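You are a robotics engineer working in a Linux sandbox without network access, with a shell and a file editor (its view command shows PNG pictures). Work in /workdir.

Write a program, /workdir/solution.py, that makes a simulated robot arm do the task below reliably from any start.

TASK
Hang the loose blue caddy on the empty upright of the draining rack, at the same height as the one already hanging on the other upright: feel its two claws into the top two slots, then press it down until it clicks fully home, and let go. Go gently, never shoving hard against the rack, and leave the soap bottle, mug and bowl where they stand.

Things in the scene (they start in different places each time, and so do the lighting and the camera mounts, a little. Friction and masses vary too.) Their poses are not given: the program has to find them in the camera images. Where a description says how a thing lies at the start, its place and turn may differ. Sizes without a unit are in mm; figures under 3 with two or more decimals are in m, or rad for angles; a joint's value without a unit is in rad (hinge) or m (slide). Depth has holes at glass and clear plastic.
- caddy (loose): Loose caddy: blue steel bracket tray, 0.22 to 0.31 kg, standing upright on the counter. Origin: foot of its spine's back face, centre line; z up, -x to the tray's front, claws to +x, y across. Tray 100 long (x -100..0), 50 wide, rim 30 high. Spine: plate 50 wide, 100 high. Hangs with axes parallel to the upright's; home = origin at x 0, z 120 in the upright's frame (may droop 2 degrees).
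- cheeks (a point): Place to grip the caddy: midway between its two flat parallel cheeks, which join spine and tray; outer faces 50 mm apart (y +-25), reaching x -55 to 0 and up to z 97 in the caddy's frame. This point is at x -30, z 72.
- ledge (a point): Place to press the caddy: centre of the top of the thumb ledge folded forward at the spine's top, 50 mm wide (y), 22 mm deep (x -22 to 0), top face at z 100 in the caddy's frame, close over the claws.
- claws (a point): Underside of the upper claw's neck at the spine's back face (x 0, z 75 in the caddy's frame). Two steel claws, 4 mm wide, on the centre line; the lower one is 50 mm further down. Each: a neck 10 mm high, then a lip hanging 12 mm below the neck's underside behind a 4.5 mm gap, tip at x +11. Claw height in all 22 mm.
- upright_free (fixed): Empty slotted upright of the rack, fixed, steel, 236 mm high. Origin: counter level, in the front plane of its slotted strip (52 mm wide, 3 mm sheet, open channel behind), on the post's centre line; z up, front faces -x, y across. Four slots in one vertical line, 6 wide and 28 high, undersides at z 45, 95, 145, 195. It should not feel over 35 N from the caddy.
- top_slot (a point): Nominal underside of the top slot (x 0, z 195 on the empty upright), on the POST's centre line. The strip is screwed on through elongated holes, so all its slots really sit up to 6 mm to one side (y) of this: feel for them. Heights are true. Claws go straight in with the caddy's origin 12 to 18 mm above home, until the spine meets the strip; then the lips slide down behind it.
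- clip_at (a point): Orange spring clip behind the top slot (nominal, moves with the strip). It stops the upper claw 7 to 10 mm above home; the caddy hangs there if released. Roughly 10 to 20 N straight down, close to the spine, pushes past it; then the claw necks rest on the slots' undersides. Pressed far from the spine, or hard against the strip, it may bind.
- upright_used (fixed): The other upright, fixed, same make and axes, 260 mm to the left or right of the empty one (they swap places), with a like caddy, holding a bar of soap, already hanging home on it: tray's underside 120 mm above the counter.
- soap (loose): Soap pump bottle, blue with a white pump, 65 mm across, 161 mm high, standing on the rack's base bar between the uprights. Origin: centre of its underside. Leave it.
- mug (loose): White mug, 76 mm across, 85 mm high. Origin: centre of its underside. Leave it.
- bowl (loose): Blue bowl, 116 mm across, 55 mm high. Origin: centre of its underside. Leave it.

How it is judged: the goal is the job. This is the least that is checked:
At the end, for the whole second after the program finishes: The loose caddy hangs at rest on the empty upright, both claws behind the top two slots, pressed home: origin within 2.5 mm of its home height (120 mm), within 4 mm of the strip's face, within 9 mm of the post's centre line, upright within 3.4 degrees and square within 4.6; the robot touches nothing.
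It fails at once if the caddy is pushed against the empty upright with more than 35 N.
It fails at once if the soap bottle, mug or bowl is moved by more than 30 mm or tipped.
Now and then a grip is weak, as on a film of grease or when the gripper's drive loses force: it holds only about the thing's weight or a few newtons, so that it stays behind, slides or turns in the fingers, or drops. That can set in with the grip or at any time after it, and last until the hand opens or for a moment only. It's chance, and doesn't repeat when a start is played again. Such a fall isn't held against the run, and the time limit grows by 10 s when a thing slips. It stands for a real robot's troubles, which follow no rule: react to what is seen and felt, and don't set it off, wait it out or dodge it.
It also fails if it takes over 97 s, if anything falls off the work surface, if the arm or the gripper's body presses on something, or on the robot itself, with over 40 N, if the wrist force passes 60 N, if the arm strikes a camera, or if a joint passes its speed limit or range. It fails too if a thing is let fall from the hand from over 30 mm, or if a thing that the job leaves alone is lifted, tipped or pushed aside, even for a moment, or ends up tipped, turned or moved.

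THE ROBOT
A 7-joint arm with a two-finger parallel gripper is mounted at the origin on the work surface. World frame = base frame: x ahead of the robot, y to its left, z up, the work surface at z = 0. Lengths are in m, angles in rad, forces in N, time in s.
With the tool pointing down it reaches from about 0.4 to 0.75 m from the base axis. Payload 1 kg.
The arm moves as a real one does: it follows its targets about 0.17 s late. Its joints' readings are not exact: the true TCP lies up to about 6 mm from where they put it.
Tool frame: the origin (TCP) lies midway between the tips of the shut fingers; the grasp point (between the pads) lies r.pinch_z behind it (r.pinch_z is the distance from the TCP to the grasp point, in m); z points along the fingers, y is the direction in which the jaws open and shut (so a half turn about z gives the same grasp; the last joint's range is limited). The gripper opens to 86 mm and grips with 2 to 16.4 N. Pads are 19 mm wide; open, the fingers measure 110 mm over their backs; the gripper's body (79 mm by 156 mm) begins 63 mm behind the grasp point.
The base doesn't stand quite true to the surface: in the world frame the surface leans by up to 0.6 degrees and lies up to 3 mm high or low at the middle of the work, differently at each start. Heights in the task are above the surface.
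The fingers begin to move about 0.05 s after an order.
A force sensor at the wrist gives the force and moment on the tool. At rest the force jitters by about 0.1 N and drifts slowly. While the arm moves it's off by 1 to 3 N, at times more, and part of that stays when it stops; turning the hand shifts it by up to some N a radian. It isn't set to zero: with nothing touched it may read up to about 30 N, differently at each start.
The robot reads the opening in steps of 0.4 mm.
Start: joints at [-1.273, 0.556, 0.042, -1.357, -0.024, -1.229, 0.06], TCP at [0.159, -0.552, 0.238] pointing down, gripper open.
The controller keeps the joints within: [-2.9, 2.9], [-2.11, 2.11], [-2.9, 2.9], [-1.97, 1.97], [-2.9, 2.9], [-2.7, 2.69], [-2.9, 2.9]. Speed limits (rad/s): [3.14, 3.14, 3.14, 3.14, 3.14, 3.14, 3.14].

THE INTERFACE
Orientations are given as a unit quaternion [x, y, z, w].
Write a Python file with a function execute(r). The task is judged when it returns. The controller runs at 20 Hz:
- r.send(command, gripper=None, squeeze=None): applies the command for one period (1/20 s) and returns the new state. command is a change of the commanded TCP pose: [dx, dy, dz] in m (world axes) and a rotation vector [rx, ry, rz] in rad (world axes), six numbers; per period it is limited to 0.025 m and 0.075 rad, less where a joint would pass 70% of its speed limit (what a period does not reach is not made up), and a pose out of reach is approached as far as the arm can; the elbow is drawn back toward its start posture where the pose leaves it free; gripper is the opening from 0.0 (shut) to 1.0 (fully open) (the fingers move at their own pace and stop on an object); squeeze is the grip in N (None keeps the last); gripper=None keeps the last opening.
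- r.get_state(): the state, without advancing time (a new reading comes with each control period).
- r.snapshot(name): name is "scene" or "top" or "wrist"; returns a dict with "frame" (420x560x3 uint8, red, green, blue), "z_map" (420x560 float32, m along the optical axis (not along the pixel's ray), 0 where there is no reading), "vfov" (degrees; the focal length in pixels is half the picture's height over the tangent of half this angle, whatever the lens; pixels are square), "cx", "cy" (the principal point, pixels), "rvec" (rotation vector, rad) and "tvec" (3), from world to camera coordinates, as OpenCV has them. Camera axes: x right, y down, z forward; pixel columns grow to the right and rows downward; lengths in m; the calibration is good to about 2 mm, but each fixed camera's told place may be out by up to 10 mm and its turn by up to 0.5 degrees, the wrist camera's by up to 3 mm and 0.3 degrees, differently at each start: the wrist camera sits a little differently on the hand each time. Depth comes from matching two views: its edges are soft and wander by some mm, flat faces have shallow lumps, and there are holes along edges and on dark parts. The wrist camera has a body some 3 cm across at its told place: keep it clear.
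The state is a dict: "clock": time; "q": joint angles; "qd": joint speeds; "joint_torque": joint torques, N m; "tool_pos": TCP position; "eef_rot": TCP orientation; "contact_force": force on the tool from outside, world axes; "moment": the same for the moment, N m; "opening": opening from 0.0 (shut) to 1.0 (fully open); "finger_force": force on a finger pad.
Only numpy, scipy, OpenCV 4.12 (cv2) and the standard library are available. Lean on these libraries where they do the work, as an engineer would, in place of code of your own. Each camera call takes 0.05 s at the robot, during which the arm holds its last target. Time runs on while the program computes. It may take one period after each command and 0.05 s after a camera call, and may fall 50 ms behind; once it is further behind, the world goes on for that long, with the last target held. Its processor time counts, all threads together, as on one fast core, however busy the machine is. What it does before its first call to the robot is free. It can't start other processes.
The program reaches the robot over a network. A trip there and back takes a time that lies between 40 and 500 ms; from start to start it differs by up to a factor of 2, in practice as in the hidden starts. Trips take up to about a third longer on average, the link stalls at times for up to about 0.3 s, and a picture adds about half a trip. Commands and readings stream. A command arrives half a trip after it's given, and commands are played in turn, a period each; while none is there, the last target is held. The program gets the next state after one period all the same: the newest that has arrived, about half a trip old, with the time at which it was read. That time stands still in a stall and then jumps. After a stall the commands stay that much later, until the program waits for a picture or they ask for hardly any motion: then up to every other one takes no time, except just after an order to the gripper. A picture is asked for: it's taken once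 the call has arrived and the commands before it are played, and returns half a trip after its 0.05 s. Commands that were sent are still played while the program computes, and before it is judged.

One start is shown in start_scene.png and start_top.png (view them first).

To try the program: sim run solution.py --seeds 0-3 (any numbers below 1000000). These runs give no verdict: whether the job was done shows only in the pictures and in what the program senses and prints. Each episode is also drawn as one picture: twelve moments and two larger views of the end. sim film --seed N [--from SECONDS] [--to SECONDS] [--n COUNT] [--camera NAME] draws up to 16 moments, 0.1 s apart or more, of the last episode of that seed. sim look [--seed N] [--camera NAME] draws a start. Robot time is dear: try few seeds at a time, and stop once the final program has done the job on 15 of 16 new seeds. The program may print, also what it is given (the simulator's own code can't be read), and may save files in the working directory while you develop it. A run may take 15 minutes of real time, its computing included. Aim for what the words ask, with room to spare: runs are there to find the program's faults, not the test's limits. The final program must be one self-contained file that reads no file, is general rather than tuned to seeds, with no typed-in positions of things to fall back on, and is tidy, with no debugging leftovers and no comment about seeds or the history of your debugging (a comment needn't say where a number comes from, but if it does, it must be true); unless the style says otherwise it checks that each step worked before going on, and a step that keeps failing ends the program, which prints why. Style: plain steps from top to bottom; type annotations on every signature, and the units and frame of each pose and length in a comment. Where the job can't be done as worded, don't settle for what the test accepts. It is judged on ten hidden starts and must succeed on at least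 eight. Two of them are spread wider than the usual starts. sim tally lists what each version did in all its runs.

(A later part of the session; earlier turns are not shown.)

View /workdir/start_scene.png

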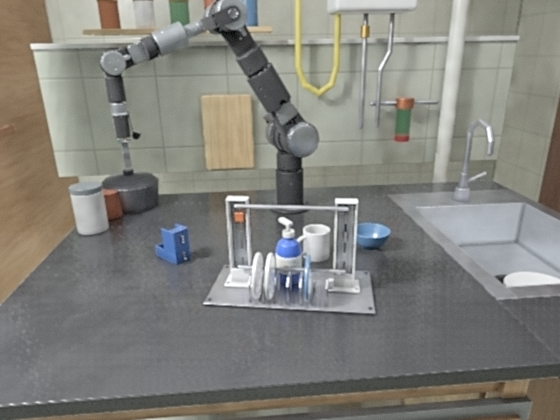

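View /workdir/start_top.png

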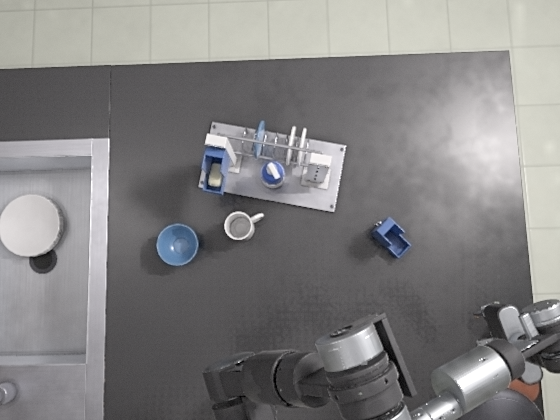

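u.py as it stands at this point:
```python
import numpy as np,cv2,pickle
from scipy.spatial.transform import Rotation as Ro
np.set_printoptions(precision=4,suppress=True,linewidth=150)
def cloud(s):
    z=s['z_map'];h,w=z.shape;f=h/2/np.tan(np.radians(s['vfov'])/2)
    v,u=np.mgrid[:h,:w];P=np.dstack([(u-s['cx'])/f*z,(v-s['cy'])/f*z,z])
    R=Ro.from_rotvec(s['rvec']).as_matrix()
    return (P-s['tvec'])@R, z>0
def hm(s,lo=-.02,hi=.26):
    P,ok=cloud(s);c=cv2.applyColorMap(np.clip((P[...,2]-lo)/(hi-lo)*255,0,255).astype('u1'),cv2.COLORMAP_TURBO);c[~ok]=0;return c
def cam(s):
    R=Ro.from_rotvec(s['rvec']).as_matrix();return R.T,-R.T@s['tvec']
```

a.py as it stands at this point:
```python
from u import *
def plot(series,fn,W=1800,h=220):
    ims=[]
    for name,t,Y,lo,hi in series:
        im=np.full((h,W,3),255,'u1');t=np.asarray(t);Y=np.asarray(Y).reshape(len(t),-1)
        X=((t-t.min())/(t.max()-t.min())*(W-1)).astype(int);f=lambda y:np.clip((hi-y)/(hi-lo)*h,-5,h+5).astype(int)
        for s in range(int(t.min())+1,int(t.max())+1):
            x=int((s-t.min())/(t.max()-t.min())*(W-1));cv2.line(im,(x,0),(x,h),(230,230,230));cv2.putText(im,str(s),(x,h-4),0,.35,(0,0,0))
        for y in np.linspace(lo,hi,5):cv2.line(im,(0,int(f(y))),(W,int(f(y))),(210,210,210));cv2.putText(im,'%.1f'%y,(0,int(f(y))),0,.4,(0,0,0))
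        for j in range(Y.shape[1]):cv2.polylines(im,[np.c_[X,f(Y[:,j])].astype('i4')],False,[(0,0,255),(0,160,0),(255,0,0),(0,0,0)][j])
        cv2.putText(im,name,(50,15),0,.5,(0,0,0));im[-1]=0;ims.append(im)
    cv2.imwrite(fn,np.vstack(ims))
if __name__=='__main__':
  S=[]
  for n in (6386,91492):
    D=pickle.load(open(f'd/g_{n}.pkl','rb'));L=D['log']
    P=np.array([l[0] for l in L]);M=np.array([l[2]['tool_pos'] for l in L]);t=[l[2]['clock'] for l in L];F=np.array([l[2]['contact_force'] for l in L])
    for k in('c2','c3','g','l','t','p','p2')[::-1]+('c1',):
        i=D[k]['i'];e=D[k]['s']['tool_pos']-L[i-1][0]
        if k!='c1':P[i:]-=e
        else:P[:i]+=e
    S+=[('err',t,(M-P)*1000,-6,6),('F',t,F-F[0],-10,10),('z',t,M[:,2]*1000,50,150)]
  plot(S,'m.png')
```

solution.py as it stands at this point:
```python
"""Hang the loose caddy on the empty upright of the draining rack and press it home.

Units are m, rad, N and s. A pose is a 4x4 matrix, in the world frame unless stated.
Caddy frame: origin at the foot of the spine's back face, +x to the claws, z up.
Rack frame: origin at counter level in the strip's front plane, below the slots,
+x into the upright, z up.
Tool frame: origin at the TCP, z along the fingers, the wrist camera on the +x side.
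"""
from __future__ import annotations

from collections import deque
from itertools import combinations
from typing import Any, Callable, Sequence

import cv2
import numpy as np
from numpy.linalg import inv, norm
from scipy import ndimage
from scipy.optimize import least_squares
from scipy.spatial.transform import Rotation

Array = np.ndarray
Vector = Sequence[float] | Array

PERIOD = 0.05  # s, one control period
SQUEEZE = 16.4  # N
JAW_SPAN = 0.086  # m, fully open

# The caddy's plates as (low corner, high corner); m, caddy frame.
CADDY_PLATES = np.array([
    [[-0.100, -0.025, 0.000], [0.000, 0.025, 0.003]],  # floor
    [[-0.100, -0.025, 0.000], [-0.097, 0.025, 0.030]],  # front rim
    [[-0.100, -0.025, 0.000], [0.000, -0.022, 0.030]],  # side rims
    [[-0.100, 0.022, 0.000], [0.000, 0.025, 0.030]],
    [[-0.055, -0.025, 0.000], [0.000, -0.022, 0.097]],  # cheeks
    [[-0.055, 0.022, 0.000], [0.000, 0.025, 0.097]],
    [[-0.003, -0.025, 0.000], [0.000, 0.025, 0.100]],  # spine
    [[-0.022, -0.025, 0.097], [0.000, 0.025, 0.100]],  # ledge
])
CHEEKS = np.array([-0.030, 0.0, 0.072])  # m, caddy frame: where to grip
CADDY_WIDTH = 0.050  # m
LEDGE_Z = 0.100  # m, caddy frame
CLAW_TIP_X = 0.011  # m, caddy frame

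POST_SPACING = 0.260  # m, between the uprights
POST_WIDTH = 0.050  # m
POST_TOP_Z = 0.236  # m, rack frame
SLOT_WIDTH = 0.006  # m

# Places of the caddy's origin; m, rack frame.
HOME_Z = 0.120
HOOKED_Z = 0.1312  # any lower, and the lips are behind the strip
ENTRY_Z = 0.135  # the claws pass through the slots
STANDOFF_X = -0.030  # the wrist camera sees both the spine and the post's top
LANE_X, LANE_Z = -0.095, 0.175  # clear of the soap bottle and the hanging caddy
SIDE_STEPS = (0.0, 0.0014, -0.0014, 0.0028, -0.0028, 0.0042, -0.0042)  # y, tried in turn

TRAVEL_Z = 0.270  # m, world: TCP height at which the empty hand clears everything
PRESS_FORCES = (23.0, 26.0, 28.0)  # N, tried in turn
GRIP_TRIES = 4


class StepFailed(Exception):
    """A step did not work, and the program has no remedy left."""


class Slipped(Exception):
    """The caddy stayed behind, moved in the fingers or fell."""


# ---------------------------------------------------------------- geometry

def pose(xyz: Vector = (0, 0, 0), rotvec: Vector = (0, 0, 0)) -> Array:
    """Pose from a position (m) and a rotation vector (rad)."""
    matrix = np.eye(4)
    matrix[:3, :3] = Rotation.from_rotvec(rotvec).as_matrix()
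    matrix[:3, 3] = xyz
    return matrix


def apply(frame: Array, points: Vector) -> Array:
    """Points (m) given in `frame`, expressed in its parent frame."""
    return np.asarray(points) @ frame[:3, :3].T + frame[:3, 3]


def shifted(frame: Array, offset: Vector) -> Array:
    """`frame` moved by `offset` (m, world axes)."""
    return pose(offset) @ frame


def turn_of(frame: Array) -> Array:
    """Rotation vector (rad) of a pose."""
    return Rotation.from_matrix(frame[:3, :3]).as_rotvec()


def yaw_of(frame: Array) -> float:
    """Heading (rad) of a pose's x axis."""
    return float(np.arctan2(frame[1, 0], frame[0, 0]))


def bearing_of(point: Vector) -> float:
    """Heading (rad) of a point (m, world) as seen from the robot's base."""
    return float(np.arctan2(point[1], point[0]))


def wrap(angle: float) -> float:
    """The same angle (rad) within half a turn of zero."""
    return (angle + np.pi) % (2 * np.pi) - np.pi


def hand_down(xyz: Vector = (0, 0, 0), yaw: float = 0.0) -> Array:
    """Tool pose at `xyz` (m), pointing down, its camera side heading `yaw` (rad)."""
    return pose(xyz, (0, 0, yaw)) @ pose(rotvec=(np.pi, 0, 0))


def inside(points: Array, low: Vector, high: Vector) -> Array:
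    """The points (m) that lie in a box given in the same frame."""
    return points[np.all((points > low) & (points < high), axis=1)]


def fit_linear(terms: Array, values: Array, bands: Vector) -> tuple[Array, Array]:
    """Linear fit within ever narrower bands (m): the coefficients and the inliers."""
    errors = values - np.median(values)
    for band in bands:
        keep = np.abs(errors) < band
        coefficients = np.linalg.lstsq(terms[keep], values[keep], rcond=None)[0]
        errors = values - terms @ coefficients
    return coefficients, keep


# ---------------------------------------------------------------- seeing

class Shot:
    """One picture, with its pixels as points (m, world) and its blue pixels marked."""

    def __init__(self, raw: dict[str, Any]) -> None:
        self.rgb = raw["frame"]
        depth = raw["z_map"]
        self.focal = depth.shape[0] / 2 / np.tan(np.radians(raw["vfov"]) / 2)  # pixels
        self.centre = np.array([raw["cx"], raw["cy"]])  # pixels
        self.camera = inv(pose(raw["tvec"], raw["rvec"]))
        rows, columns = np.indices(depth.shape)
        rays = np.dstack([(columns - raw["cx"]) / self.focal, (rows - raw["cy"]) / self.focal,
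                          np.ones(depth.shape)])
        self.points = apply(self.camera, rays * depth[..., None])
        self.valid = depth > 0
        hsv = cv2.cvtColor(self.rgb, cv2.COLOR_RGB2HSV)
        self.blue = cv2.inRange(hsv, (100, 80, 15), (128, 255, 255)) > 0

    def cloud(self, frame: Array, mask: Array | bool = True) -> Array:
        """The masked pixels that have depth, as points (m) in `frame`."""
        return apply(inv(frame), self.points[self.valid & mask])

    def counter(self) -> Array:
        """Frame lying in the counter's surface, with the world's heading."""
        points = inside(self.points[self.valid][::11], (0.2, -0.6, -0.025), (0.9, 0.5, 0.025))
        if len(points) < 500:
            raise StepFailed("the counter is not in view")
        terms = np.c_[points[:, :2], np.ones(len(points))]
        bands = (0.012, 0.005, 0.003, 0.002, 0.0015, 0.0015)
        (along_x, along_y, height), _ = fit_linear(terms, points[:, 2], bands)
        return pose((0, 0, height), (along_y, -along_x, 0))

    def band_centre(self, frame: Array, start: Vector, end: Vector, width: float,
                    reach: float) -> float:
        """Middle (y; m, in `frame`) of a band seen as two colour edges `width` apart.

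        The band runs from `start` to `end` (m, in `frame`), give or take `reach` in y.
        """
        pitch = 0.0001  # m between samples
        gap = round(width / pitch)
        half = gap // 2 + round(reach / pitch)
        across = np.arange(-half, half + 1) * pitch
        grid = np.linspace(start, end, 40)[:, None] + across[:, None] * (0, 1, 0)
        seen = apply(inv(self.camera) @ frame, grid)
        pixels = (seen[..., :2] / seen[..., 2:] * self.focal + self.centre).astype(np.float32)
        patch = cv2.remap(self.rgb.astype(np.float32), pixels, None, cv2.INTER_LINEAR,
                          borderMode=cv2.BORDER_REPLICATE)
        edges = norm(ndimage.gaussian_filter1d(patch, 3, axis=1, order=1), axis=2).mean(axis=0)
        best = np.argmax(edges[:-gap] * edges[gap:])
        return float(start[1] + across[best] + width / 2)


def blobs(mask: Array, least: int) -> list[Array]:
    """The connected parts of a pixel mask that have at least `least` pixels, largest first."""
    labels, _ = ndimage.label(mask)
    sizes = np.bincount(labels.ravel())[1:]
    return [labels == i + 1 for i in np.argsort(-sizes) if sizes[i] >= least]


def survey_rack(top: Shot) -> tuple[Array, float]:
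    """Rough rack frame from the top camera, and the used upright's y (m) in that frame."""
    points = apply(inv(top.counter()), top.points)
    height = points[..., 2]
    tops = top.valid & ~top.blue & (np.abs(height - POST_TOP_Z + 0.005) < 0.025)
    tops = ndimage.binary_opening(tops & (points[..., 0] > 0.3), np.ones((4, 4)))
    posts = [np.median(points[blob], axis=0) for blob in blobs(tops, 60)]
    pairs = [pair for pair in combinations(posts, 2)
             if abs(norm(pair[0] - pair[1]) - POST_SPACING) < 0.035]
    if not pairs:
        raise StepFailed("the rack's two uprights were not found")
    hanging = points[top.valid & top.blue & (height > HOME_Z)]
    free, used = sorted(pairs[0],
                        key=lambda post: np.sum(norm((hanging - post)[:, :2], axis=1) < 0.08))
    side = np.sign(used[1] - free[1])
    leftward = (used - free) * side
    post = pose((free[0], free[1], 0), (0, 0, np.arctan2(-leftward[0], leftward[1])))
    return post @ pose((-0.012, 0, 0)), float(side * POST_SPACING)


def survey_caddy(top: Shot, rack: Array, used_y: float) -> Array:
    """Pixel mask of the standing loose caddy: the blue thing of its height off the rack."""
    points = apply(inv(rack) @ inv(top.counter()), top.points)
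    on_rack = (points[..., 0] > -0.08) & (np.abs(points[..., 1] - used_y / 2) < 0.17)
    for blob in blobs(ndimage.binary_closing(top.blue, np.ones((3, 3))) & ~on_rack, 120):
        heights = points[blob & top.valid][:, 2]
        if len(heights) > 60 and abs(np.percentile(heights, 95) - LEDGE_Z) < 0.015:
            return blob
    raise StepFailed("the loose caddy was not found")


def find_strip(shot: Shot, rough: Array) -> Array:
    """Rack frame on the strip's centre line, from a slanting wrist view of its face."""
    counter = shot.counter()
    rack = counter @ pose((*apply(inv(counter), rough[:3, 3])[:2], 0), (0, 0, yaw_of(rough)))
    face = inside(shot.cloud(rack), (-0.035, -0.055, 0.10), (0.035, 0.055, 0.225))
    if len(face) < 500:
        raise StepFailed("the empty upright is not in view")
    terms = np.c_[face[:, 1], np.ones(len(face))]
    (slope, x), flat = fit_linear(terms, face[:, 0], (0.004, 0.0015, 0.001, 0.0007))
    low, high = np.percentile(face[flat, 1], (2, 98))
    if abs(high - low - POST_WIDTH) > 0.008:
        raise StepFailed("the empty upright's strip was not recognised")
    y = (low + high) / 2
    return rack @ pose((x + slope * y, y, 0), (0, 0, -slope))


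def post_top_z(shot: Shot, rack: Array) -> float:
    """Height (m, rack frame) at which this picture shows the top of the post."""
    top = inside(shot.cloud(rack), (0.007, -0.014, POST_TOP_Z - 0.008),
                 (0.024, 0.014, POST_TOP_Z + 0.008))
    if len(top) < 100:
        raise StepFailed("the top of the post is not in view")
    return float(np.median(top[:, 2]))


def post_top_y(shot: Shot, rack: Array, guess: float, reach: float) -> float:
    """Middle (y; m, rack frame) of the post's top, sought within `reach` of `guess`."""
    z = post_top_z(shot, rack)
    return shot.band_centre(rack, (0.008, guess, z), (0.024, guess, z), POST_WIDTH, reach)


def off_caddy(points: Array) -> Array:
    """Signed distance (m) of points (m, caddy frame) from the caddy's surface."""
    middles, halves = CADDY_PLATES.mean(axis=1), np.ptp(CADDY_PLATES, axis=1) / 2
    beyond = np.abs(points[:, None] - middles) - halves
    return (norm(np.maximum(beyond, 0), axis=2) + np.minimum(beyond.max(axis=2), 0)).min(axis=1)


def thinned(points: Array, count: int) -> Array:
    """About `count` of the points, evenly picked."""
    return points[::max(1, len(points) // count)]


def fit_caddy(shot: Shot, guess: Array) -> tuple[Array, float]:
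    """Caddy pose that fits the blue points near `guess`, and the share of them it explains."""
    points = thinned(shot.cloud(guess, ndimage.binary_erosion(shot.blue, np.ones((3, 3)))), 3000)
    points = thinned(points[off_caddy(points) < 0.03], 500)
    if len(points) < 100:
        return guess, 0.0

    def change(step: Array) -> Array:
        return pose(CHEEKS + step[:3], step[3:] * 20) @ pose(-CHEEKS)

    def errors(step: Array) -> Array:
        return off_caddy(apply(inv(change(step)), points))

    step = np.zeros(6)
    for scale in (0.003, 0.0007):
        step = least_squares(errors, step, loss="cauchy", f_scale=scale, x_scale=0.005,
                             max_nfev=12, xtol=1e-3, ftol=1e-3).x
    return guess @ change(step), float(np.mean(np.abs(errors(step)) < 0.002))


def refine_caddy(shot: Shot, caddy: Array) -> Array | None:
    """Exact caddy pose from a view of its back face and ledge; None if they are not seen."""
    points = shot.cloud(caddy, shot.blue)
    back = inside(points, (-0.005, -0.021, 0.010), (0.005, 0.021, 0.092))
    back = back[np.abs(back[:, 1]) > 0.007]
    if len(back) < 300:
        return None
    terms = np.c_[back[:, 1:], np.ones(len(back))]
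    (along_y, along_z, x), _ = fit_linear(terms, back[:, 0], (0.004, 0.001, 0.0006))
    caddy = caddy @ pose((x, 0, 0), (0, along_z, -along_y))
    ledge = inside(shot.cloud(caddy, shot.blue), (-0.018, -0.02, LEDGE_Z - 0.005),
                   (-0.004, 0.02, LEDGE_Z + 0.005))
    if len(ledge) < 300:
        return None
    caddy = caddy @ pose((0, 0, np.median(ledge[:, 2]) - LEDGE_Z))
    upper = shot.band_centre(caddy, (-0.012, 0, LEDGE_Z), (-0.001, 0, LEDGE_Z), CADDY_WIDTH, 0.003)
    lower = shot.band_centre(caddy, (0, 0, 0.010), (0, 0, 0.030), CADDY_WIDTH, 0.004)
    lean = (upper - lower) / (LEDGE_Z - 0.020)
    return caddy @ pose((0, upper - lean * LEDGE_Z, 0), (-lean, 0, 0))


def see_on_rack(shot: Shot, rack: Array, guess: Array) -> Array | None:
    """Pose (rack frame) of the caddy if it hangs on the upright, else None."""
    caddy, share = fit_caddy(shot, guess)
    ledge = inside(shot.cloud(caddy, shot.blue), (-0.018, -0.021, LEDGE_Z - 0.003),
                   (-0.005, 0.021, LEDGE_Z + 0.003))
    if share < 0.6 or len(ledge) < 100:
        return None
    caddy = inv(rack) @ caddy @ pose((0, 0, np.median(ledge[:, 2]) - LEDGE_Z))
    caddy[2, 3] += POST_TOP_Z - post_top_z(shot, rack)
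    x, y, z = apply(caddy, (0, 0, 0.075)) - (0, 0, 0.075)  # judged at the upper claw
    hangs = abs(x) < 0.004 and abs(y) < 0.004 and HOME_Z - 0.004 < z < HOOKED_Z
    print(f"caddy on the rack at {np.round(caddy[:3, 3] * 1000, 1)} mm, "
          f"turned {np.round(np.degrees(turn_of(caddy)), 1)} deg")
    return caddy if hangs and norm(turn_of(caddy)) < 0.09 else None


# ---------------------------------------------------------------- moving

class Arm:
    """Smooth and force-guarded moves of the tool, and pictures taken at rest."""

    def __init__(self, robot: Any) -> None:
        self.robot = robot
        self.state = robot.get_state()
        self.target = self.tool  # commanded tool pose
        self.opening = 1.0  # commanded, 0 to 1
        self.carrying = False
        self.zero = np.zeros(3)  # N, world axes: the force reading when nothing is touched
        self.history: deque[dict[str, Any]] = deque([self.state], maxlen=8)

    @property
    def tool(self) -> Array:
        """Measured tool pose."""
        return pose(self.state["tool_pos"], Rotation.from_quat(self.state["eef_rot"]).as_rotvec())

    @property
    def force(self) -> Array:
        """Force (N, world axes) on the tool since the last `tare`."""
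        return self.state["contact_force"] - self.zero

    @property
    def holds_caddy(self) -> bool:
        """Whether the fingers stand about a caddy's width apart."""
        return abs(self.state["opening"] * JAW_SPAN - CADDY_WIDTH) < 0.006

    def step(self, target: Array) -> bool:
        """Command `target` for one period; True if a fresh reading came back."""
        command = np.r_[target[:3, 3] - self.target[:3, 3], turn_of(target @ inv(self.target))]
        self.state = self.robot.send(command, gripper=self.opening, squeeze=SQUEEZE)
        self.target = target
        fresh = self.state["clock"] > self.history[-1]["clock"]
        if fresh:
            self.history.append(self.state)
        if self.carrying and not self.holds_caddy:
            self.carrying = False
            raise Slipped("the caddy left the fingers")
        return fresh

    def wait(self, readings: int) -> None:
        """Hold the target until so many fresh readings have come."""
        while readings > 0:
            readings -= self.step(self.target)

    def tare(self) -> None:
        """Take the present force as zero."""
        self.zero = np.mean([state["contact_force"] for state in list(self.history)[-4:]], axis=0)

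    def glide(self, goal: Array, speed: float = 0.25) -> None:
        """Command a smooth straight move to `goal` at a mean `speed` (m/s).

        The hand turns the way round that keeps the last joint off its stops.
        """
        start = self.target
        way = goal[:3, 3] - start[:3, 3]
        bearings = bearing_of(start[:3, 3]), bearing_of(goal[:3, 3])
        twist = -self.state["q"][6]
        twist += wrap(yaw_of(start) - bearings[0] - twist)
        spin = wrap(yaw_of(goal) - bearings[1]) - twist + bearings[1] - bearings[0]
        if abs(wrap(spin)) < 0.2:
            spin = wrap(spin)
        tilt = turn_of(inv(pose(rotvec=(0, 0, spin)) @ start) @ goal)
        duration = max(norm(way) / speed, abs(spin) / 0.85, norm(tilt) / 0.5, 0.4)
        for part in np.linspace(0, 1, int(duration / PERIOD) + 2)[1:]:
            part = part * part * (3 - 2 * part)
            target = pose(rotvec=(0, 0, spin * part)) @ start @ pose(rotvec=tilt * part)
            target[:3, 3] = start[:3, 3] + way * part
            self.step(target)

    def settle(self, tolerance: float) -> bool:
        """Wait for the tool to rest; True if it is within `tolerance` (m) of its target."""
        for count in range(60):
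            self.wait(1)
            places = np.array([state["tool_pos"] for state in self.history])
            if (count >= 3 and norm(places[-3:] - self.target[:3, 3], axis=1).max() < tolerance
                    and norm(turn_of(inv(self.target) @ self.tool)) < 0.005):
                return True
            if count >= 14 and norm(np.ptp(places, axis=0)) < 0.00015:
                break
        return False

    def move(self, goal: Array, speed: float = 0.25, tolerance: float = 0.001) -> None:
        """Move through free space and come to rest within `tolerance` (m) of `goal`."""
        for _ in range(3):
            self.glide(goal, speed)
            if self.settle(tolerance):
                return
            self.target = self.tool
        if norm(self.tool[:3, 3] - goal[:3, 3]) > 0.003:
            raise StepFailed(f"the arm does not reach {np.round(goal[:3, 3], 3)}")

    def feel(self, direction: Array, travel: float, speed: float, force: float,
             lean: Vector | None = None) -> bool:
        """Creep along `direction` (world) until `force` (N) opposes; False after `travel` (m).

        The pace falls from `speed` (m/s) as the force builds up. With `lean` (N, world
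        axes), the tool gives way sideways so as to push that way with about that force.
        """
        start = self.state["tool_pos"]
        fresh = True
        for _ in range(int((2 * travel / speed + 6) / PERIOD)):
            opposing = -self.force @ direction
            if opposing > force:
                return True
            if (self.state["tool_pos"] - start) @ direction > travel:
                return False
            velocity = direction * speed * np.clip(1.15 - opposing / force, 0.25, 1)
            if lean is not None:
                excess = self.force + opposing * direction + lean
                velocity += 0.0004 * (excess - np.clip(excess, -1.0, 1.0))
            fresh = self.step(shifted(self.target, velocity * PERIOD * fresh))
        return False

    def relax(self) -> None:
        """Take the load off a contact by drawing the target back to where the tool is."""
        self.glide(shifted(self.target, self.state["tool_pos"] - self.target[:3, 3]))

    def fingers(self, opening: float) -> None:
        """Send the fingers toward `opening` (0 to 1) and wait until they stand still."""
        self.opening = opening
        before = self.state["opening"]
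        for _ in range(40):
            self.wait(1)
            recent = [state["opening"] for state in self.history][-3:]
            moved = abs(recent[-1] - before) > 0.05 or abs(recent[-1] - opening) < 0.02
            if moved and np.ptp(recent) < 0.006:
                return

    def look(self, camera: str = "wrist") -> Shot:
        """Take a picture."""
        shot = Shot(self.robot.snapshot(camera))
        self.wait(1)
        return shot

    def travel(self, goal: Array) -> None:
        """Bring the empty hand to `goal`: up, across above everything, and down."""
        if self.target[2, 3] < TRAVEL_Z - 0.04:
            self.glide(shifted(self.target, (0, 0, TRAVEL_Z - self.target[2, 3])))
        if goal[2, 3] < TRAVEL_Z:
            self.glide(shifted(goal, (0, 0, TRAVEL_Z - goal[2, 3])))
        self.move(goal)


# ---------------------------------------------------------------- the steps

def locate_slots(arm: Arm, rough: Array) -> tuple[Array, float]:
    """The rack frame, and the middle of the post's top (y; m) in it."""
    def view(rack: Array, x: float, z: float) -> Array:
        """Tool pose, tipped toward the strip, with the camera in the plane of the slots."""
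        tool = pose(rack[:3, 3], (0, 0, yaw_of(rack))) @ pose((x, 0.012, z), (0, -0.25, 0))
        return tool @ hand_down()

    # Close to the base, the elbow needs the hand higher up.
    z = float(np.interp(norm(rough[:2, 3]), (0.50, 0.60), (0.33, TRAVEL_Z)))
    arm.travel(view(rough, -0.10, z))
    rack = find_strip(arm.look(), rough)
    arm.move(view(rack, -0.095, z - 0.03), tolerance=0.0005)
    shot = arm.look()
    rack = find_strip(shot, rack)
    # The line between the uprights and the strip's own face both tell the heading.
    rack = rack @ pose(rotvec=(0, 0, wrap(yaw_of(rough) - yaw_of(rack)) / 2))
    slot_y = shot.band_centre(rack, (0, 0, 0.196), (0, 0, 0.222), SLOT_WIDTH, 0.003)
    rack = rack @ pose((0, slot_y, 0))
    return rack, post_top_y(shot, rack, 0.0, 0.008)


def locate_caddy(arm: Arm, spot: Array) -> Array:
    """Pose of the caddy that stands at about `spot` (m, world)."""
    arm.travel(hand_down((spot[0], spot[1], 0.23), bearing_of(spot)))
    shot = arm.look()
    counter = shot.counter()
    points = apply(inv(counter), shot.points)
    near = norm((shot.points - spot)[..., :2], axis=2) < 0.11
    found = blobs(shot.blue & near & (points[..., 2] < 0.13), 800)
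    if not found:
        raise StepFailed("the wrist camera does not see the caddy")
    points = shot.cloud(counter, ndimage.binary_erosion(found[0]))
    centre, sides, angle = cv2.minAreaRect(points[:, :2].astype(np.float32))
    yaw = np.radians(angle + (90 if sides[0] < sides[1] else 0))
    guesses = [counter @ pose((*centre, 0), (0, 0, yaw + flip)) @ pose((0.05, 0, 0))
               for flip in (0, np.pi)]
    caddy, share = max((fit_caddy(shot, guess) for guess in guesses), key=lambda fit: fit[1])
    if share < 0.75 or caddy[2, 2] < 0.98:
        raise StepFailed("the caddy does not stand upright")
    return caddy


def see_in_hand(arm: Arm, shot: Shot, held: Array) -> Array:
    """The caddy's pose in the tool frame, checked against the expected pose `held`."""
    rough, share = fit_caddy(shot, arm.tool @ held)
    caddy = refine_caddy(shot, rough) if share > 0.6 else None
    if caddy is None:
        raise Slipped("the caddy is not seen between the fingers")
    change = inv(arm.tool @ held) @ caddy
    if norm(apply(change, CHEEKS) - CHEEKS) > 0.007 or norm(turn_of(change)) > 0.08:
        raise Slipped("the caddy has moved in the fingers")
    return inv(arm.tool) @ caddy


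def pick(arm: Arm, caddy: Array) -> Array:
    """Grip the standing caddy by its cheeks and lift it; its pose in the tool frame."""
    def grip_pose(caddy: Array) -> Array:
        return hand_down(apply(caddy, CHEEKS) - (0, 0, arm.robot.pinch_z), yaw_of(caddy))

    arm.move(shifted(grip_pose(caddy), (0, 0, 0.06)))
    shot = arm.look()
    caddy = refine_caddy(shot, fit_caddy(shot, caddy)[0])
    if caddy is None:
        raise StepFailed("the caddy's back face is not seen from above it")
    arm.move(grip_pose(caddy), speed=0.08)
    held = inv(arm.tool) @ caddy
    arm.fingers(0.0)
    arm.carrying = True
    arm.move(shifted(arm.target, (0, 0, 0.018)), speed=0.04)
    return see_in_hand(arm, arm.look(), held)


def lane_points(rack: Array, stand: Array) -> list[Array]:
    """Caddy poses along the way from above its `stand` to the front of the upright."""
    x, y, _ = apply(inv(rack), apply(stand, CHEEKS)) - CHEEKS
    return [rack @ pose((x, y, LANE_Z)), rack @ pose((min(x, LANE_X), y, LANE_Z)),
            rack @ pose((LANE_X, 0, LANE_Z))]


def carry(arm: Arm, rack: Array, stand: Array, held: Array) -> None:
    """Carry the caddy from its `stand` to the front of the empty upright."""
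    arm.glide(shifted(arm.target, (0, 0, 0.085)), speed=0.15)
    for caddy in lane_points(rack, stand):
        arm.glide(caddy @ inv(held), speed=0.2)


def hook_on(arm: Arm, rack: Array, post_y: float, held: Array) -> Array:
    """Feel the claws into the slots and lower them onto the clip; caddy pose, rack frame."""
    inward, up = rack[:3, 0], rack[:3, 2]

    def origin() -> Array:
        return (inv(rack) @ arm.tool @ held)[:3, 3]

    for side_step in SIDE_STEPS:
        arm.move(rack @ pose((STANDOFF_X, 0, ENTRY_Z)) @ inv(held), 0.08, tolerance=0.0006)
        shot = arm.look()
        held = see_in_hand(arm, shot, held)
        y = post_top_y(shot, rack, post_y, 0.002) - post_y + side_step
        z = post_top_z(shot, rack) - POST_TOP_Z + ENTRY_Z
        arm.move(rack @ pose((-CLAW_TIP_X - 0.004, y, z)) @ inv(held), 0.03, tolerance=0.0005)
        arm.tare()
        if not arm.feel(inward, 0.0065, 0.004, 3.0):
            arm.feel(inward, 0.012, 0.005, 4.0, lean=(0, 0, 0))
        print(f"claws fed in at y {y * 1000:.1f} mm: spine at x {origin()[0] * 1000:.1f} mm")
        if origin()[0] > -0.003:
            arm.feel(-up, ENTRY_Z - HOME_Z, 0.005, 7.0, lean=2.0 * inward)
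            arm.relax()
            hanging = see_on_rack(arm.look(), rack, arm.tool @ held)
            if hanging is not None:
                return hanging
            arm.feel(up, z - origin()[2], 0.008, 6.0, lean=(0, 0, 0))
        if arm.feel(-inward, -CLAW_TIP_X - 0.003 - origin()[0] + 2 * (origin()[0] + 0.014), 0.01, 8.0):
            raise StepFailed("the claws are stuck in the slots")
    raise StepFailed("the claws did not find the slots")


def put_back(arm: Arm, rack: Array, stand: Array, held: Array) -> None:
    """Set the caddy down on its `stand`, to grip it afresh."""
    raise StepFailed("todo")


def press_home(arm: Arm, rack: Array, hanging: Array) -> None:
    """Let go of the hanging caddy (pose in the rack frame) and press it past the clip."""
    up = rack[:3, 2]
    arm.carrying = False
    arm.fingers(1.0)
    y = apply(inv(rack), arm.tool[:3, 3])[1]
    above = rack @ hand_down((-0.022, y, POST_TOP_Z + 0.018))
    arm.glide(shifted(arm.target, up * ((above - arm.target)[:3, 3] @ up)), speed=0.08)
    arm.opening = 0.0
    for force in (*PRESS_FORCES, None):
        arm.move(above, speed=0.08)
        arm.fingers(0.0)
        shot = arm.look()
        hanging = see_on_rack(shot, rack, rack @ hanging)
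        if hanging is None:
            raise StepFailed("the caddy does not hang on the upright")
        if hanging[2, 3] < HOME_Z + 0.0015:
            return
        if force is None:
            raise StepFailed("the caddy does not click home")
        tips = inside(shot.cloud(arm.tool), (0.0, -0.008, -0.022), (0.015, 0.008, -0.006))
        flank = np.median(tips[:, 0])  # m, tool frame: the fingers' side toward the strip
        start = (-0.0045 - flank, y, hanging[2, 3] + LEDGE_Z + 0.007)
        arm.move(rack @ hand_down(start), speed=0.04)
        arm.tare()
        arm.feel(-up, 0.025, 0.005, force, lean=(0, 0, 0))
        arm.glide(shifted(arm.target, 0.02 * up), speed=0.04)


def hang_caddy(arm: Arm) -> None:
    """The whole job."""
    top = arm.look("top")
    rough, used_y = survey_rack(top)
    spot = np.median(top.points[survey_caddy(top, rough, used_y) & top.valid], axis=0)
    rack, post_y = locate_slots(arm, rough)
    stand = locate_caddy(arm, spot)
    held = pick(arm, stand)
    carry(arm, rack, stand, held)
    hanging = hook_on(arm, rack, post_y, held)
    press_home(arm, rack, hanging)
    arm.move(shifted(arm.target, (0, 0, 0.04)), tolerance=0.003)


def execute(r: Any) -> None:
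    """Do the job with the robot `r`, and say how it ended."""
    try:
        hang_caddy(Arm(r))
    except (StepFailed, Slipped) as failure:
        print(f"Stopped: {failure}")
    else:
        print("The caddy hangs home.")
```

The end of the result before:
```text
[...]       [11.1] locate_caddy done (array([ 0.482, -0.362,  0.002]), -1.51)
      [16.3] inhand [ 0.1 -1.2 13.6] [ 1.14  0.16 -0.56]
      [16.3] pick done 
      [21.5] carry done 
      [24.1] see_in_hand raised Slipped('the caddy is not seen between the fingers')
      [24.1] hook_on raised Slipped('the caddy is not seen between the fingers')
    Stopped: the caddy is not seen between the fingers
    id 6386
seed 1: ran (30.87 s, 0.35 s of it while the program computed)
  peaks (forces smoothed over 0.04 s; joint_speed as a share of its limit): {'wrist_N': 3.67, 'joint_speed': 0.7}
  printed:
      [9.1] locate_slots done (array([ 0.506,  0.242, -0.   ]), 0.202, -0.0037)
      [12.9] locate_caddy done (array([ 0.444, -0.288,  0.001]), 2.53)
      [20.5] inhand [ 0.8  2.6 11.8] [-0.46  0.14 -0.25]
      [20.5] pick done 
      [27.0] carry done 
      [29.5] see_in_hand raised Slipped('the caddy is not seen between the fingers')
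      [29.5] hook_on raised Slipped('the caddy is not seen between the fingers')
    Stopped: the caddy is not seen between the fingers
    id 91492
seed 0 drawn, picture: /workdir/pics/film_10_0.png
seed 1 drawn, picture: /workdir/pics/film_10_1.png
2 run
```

```bash
cd /workdir; cat > sh.py <<'E'
from u import *
import sys
ims=[]
for n in sys.argv[1:]:
    D=pickle.load(open(f'd/r_{n}.pkl','rb'));ims+=[x['frame'][...,::-1].copy() for _,x,_ in D['shots']]
    while len(ims)%4:ims.append(ims[0]*0)
cv2.imwrite('m.png',np.vstack([np.hstack(ims[i:i+4]) for i in range(0,len(ims),4)]))
E
python3 sh.py 6386 91492
```

View /workdir/m.png

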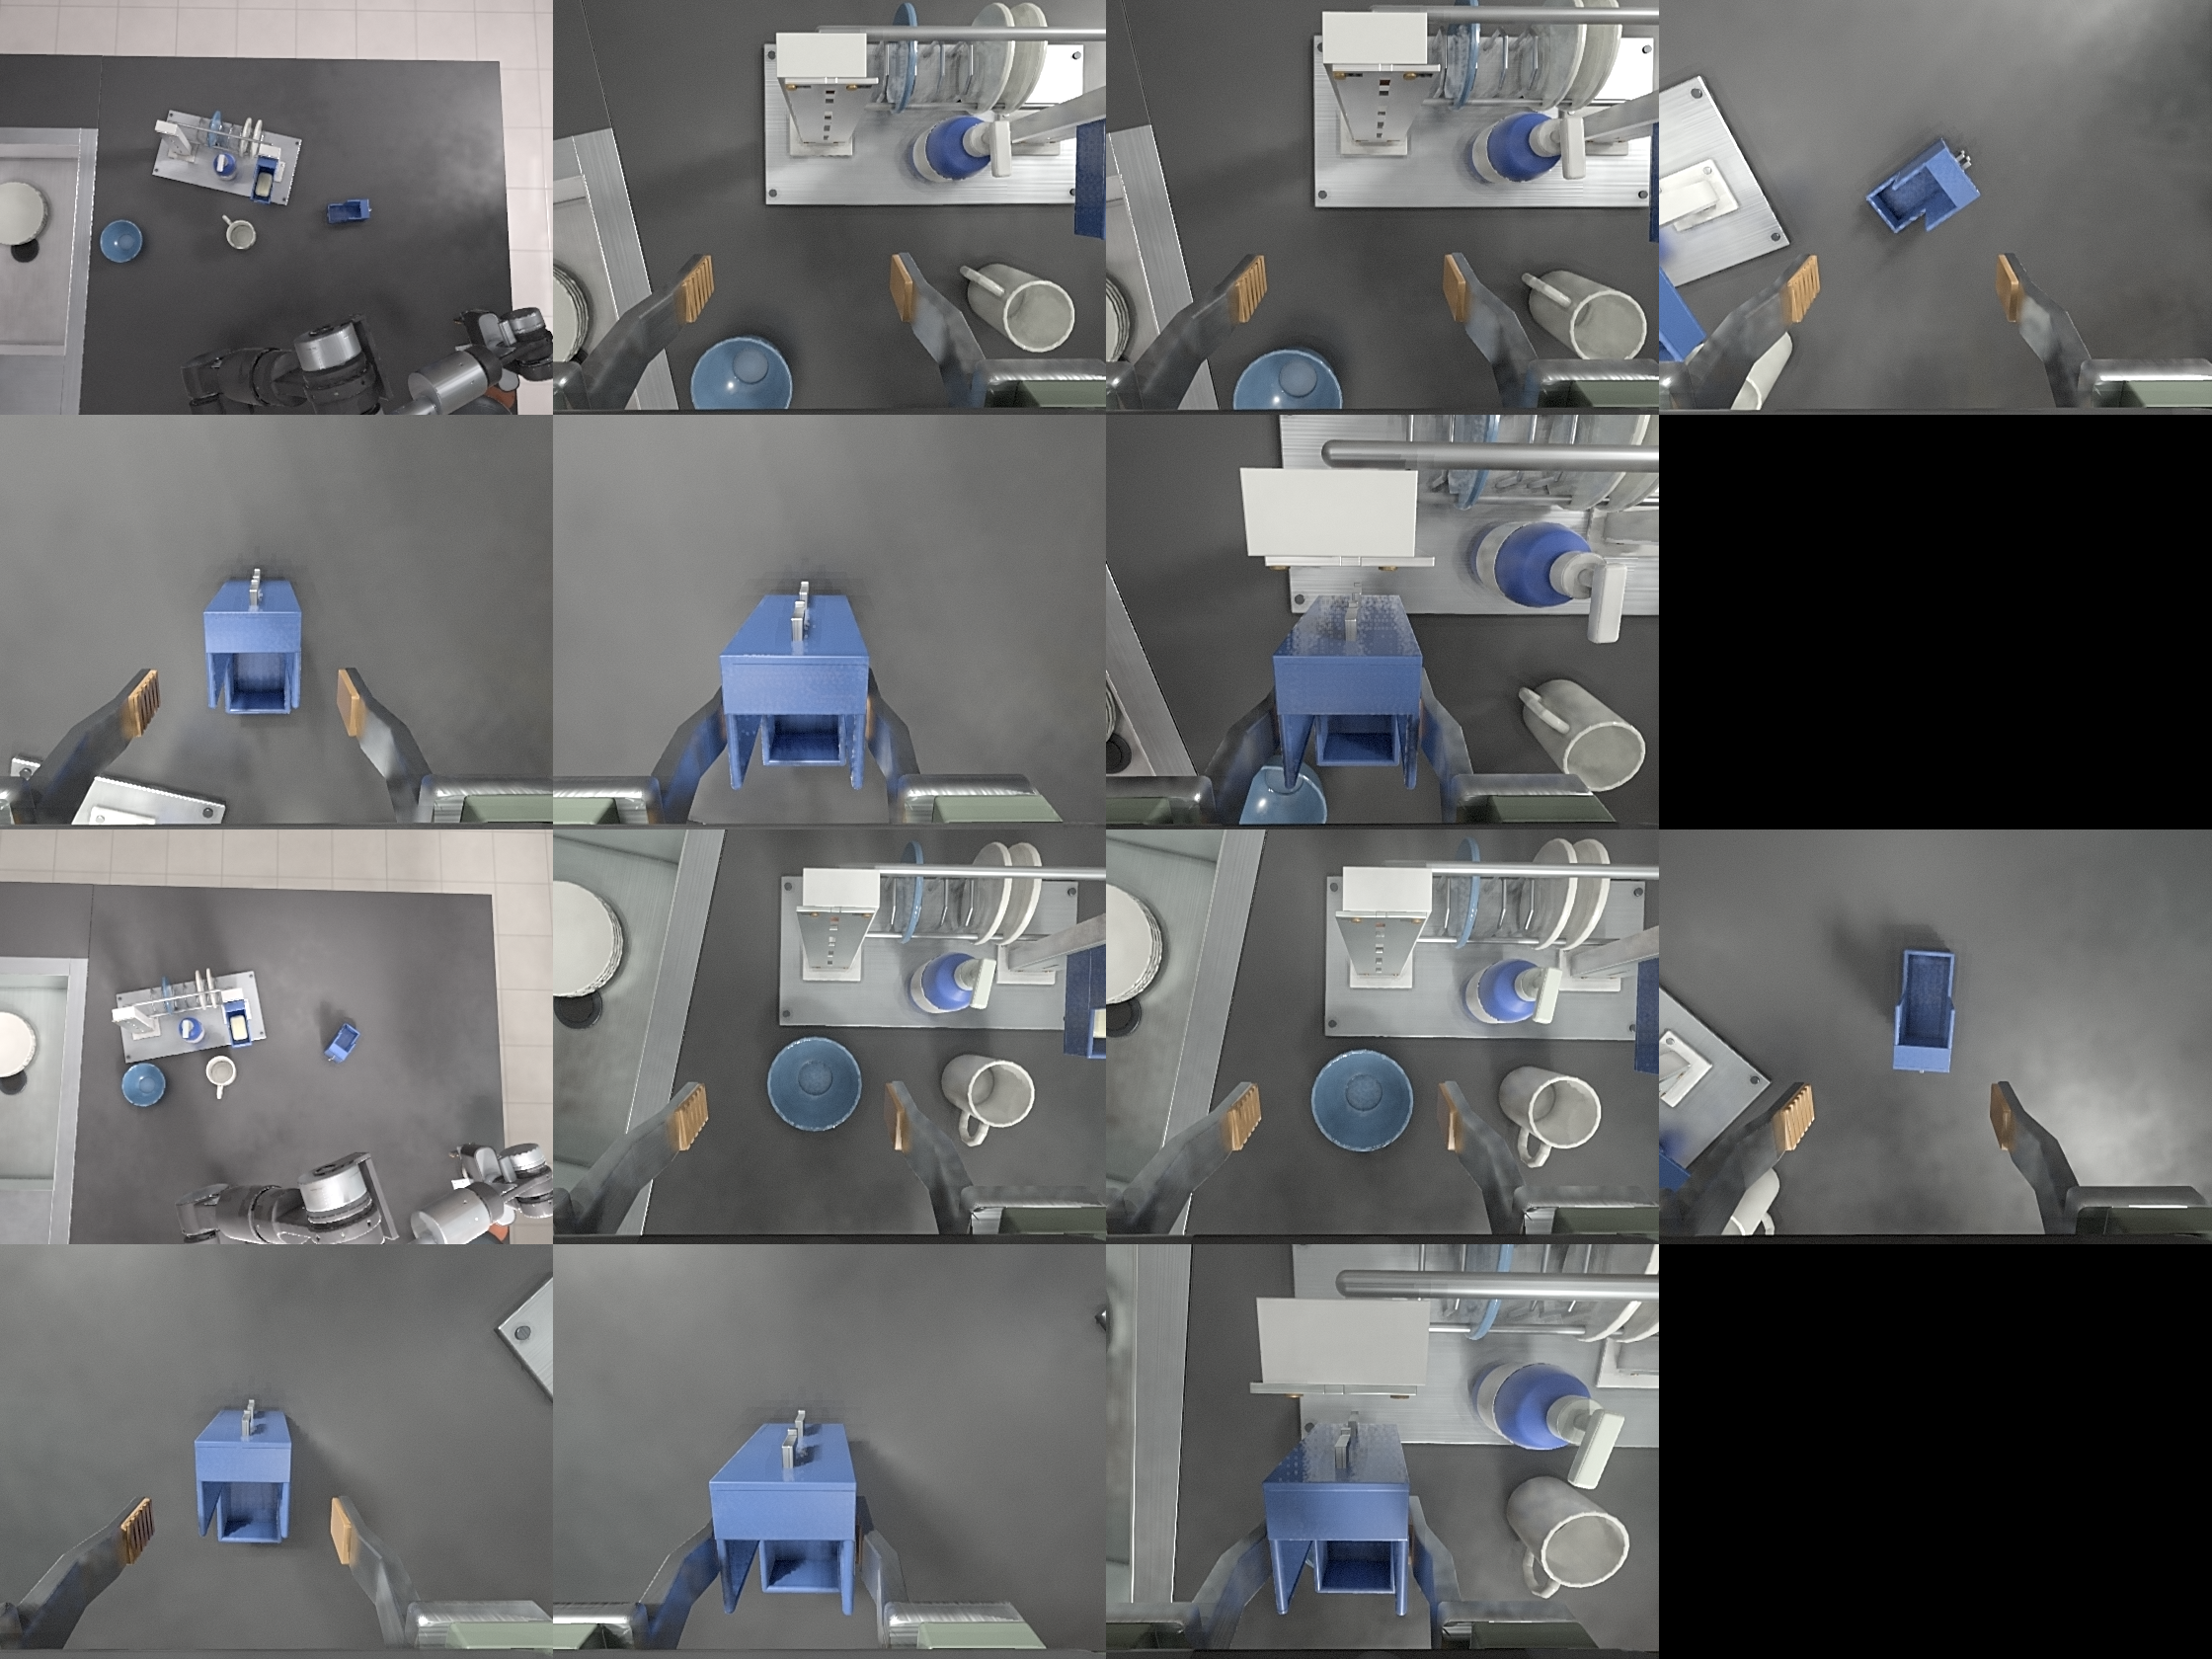

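```bash
cd /workdir; python3 - <<'E'
s=open('solution.py').read()
s=s.replace("""    points = shot.cloud(caddy, shot.blue)
    back = inside(points, (-0.005""","""    back = inside(shot.cloud(caddy), (-0.005""")
s=s.replace("inside(shot.cloud(caddy, shot.blue), (-0.018, -0.02,","inside(shot.cloud(caddy), (-0.018, -0.02,")
s=s.replace("        best = np.argmax(edges[:-gap]","        edges += edges.mean()  # one clear edge is enough where the other has no contrast\n        best = np.argmax(edges[:-gap]")
open('solution.py','w').write(s)
E
cat > a.py <<'E'
from u import *
from solution import *
for n in (6386,91492):
  D=pickle.load(open(f'd/r_{n}.pkl','rb'));C={c[0]:c[2] for c in D['calls']};rack,py=C['locate_slots'];held=C['pick']
  for i in(1,2,6):
    S=Shot(D['shots'][i][1]);z=post_top_z(S,rack);T=inside(S.cloud(rack),(.008,-.04,z-.002),(.022,.04,z+.002))
    print(i,'post',post_top_y(S,rack,py,.002),z,np.percentile(T[:,1],[1,99]).mean(),'strip',S.band_centre(rack,(.0005,0,z),(.0025,0,z),.052,.003),'seam',S.band_centre(rack,(.0005,0,z),(.0025,0,z),.006,.003),'slot',S.band_centre(rack,(0,0,.196),(0,0,.222),.006,.003),S.band_centre(rack,(0,0,.146),(0,0,.172),.006,.003))
  for i in (5,6):
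    _,x,s=D['shots'][i];S=Shot(x);T=pose(s['tool_pos'],Ro.from_quat(s['eef_rot']).as_rotvec())
    r,sh=fit_caddy(S,T@held)
    for c in(r,refine_caddy(S,r)):
        h=hand_down()@inv(T)@c;print(sh,apply(h,CHEEKS)*1000,np.degrees(turn_of(h)))
    print('claws',[S.band_centre(c,(.002,0,z),(.009,0,z),.004,.002) for z in(.085,.035)])
E
python3 a.py; sim run dbg.py --seeds 0-1
```

```text
1 post 0.005600000000000001 0.23627651259919585 0.005894630589898151 strip -0.00010000000000000286 seam -0.0002999999999999999 slot 0.0002999999999999999 9.999999999999983e-05
2 post 0.005400000000000002 0.23631039760626193 0.005541703365770064 strip -0.00020000000000000226 seam 0.0005999999999999998 slot 0.0 9.999999999999983e-05
6 post 0.004600000000000003 0.2366125469647165 0.004831756011720105 strip -0.0009000000000000015 seam -0.001 slot -0.00010000000000000026 0.0019
0.8699472759226714 [ 0.1201 -0.7412 13.7633] [ 0.789   0.3059 -0.2638]
0.8699472759226714 [ 0.1536 -1.1127 13.6564] [ 1.1461  0.174  -0.5551]
claws [0.00019999999999999987, -0.00010000000000000026]
0.9402697495183044 [ 0.2431 -1.0365 13.9427] [ 1.0575  0.296  -1.0541]
0.9402697495183044 [ 0.393  -1.0204 13.8408] [ 0.9864  0.2136 -0.5819]
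claws [0.0, 0.0006000000000000001]
1 post -0.0036999999999999984 0.23641345270179231 -0.0035537500332570235 strip -3.469446951953614e-18 seam 0.0005999999999999998 slot 0.0002999999999999999 0.00039999999999999975
2 post -0.0036999999999999984 0.236548082708276 -0.0034816769434098064 strip -0.00040000000000000105 seam 0.0002000000000000001 slot 0.0 9.999999999999983e-05
6 post -0.003999999999999997 0.23672157698070923 -0.004144023677069413 strip -0.0005000000000000039 seam -0.0005 slot 0.0022 -0.0024000000000000002
0.87890625 [ 0.6587  2.5312 11.9147] [-0.5644  0.1108  0.1844]
0.87890625 [ 0.749   2.6589 11.8596] [-0.5649  0.1396 -0.2513]
claws [-0.0002000000000000001, -0.0002999999999999999]
0.9340277777777778 [ 0.2865  2.0002 11.9838] [-0.8271  0.0408 -0.5644]
0.9340277777777778 [ 0.5047  2.273  12.011 ] [-0.5395  0.2455 -0.0573]
claws [0.00019999999999999987, -0.0012000000000000001]
seed 0: ran (50.93 s, 0.66 s of it while the program computed)
  peaks (forces smoothed over 0.04 s; joint_speed as a share of its limit): {'wrist_N': 25.47, 'joint_speed': 0.41}
  printed:
      [7.7] locate_slots done (array([0.642, 0.159, 0.005]), -0.217, 0.0054)
      [11.1] locate_caddy done (array([ 0.478, -0.362,  0.002]), -1.51)
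      [16.2] inhand [-0.1 -1.3 13.4] [ 1.1   0.13 -0.67]
      [16.2] pick done 
      [21.4] carry done 
      [24.1] inhand [ 0.3 -1.1 13.8] [ 1.04  0.26 -0.66]
    claws fed in at y -0.8 mm: spine at x -0.0 mm
    caddy on the rack at [ -1.1  -0.7 125.9] mm, turned [0.3 0.8 0.4] deg
      [37.7] hook_on done 
    caddy on the rack at [ -1.5  -3.4 125.9] mm, turned [-0.4  0.4 -2.7] deg
    caddy on the rack at [ -2.1   0.2 119.3] mm, turned [ 0.7  0.9 -0.2] deg
      [48.7] press_home done 
    The caddy hangs home.
    id 6386
seed 1: ran (52.95 s, 0.33 s of it while the program computed)
  peaks (forces smoothed over 0.04 s; joint_speed as a share of its limit): {'wrist_N': 25.09, 'joint_speed': 0.7}
  printed:
      [9.1] locate_slots done (array([ 0.506,  0.242, -0.   ]), 0.201, -0.0038)
      [13.0] locate_caddy done (array([ 0.445, -0.288,  0.001]), 2.5)
      [20.5] inhand [ 0.8  2.6 11.8] [-0.41  0.1  -0.27]
      [20.5] pick done 
      [27.0] carry done 
      [29.4] inhand [ 0.5  2.2 12. ] [-0.46  0.25 -0.27]
    claws fed in at y -0.2 mm: spine at x -0.8 mm
    caddy on the rack at [ -1.3  -0.  125.9] mm, turned [ 0.1  0.2 -0.1] deg
      [40.4] hook_on done 
    caddy on the rack at [ -1.3   0.2 126. ] mm, turned [ 0.   0.6 -0.4] deg
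    caddy on the rack at [ -1.7   0.6 119.3] mm, turned [ 0.5  1.  -0.6] deg
      [50.8] press_home done 
    The caddy hangs home.
    id 91492
seed 0 drawn, picture: /workdir/pics/film_12_0.png
seed 1 drawn, picture: /workdir/pics/film_12_1.png
2 run
```

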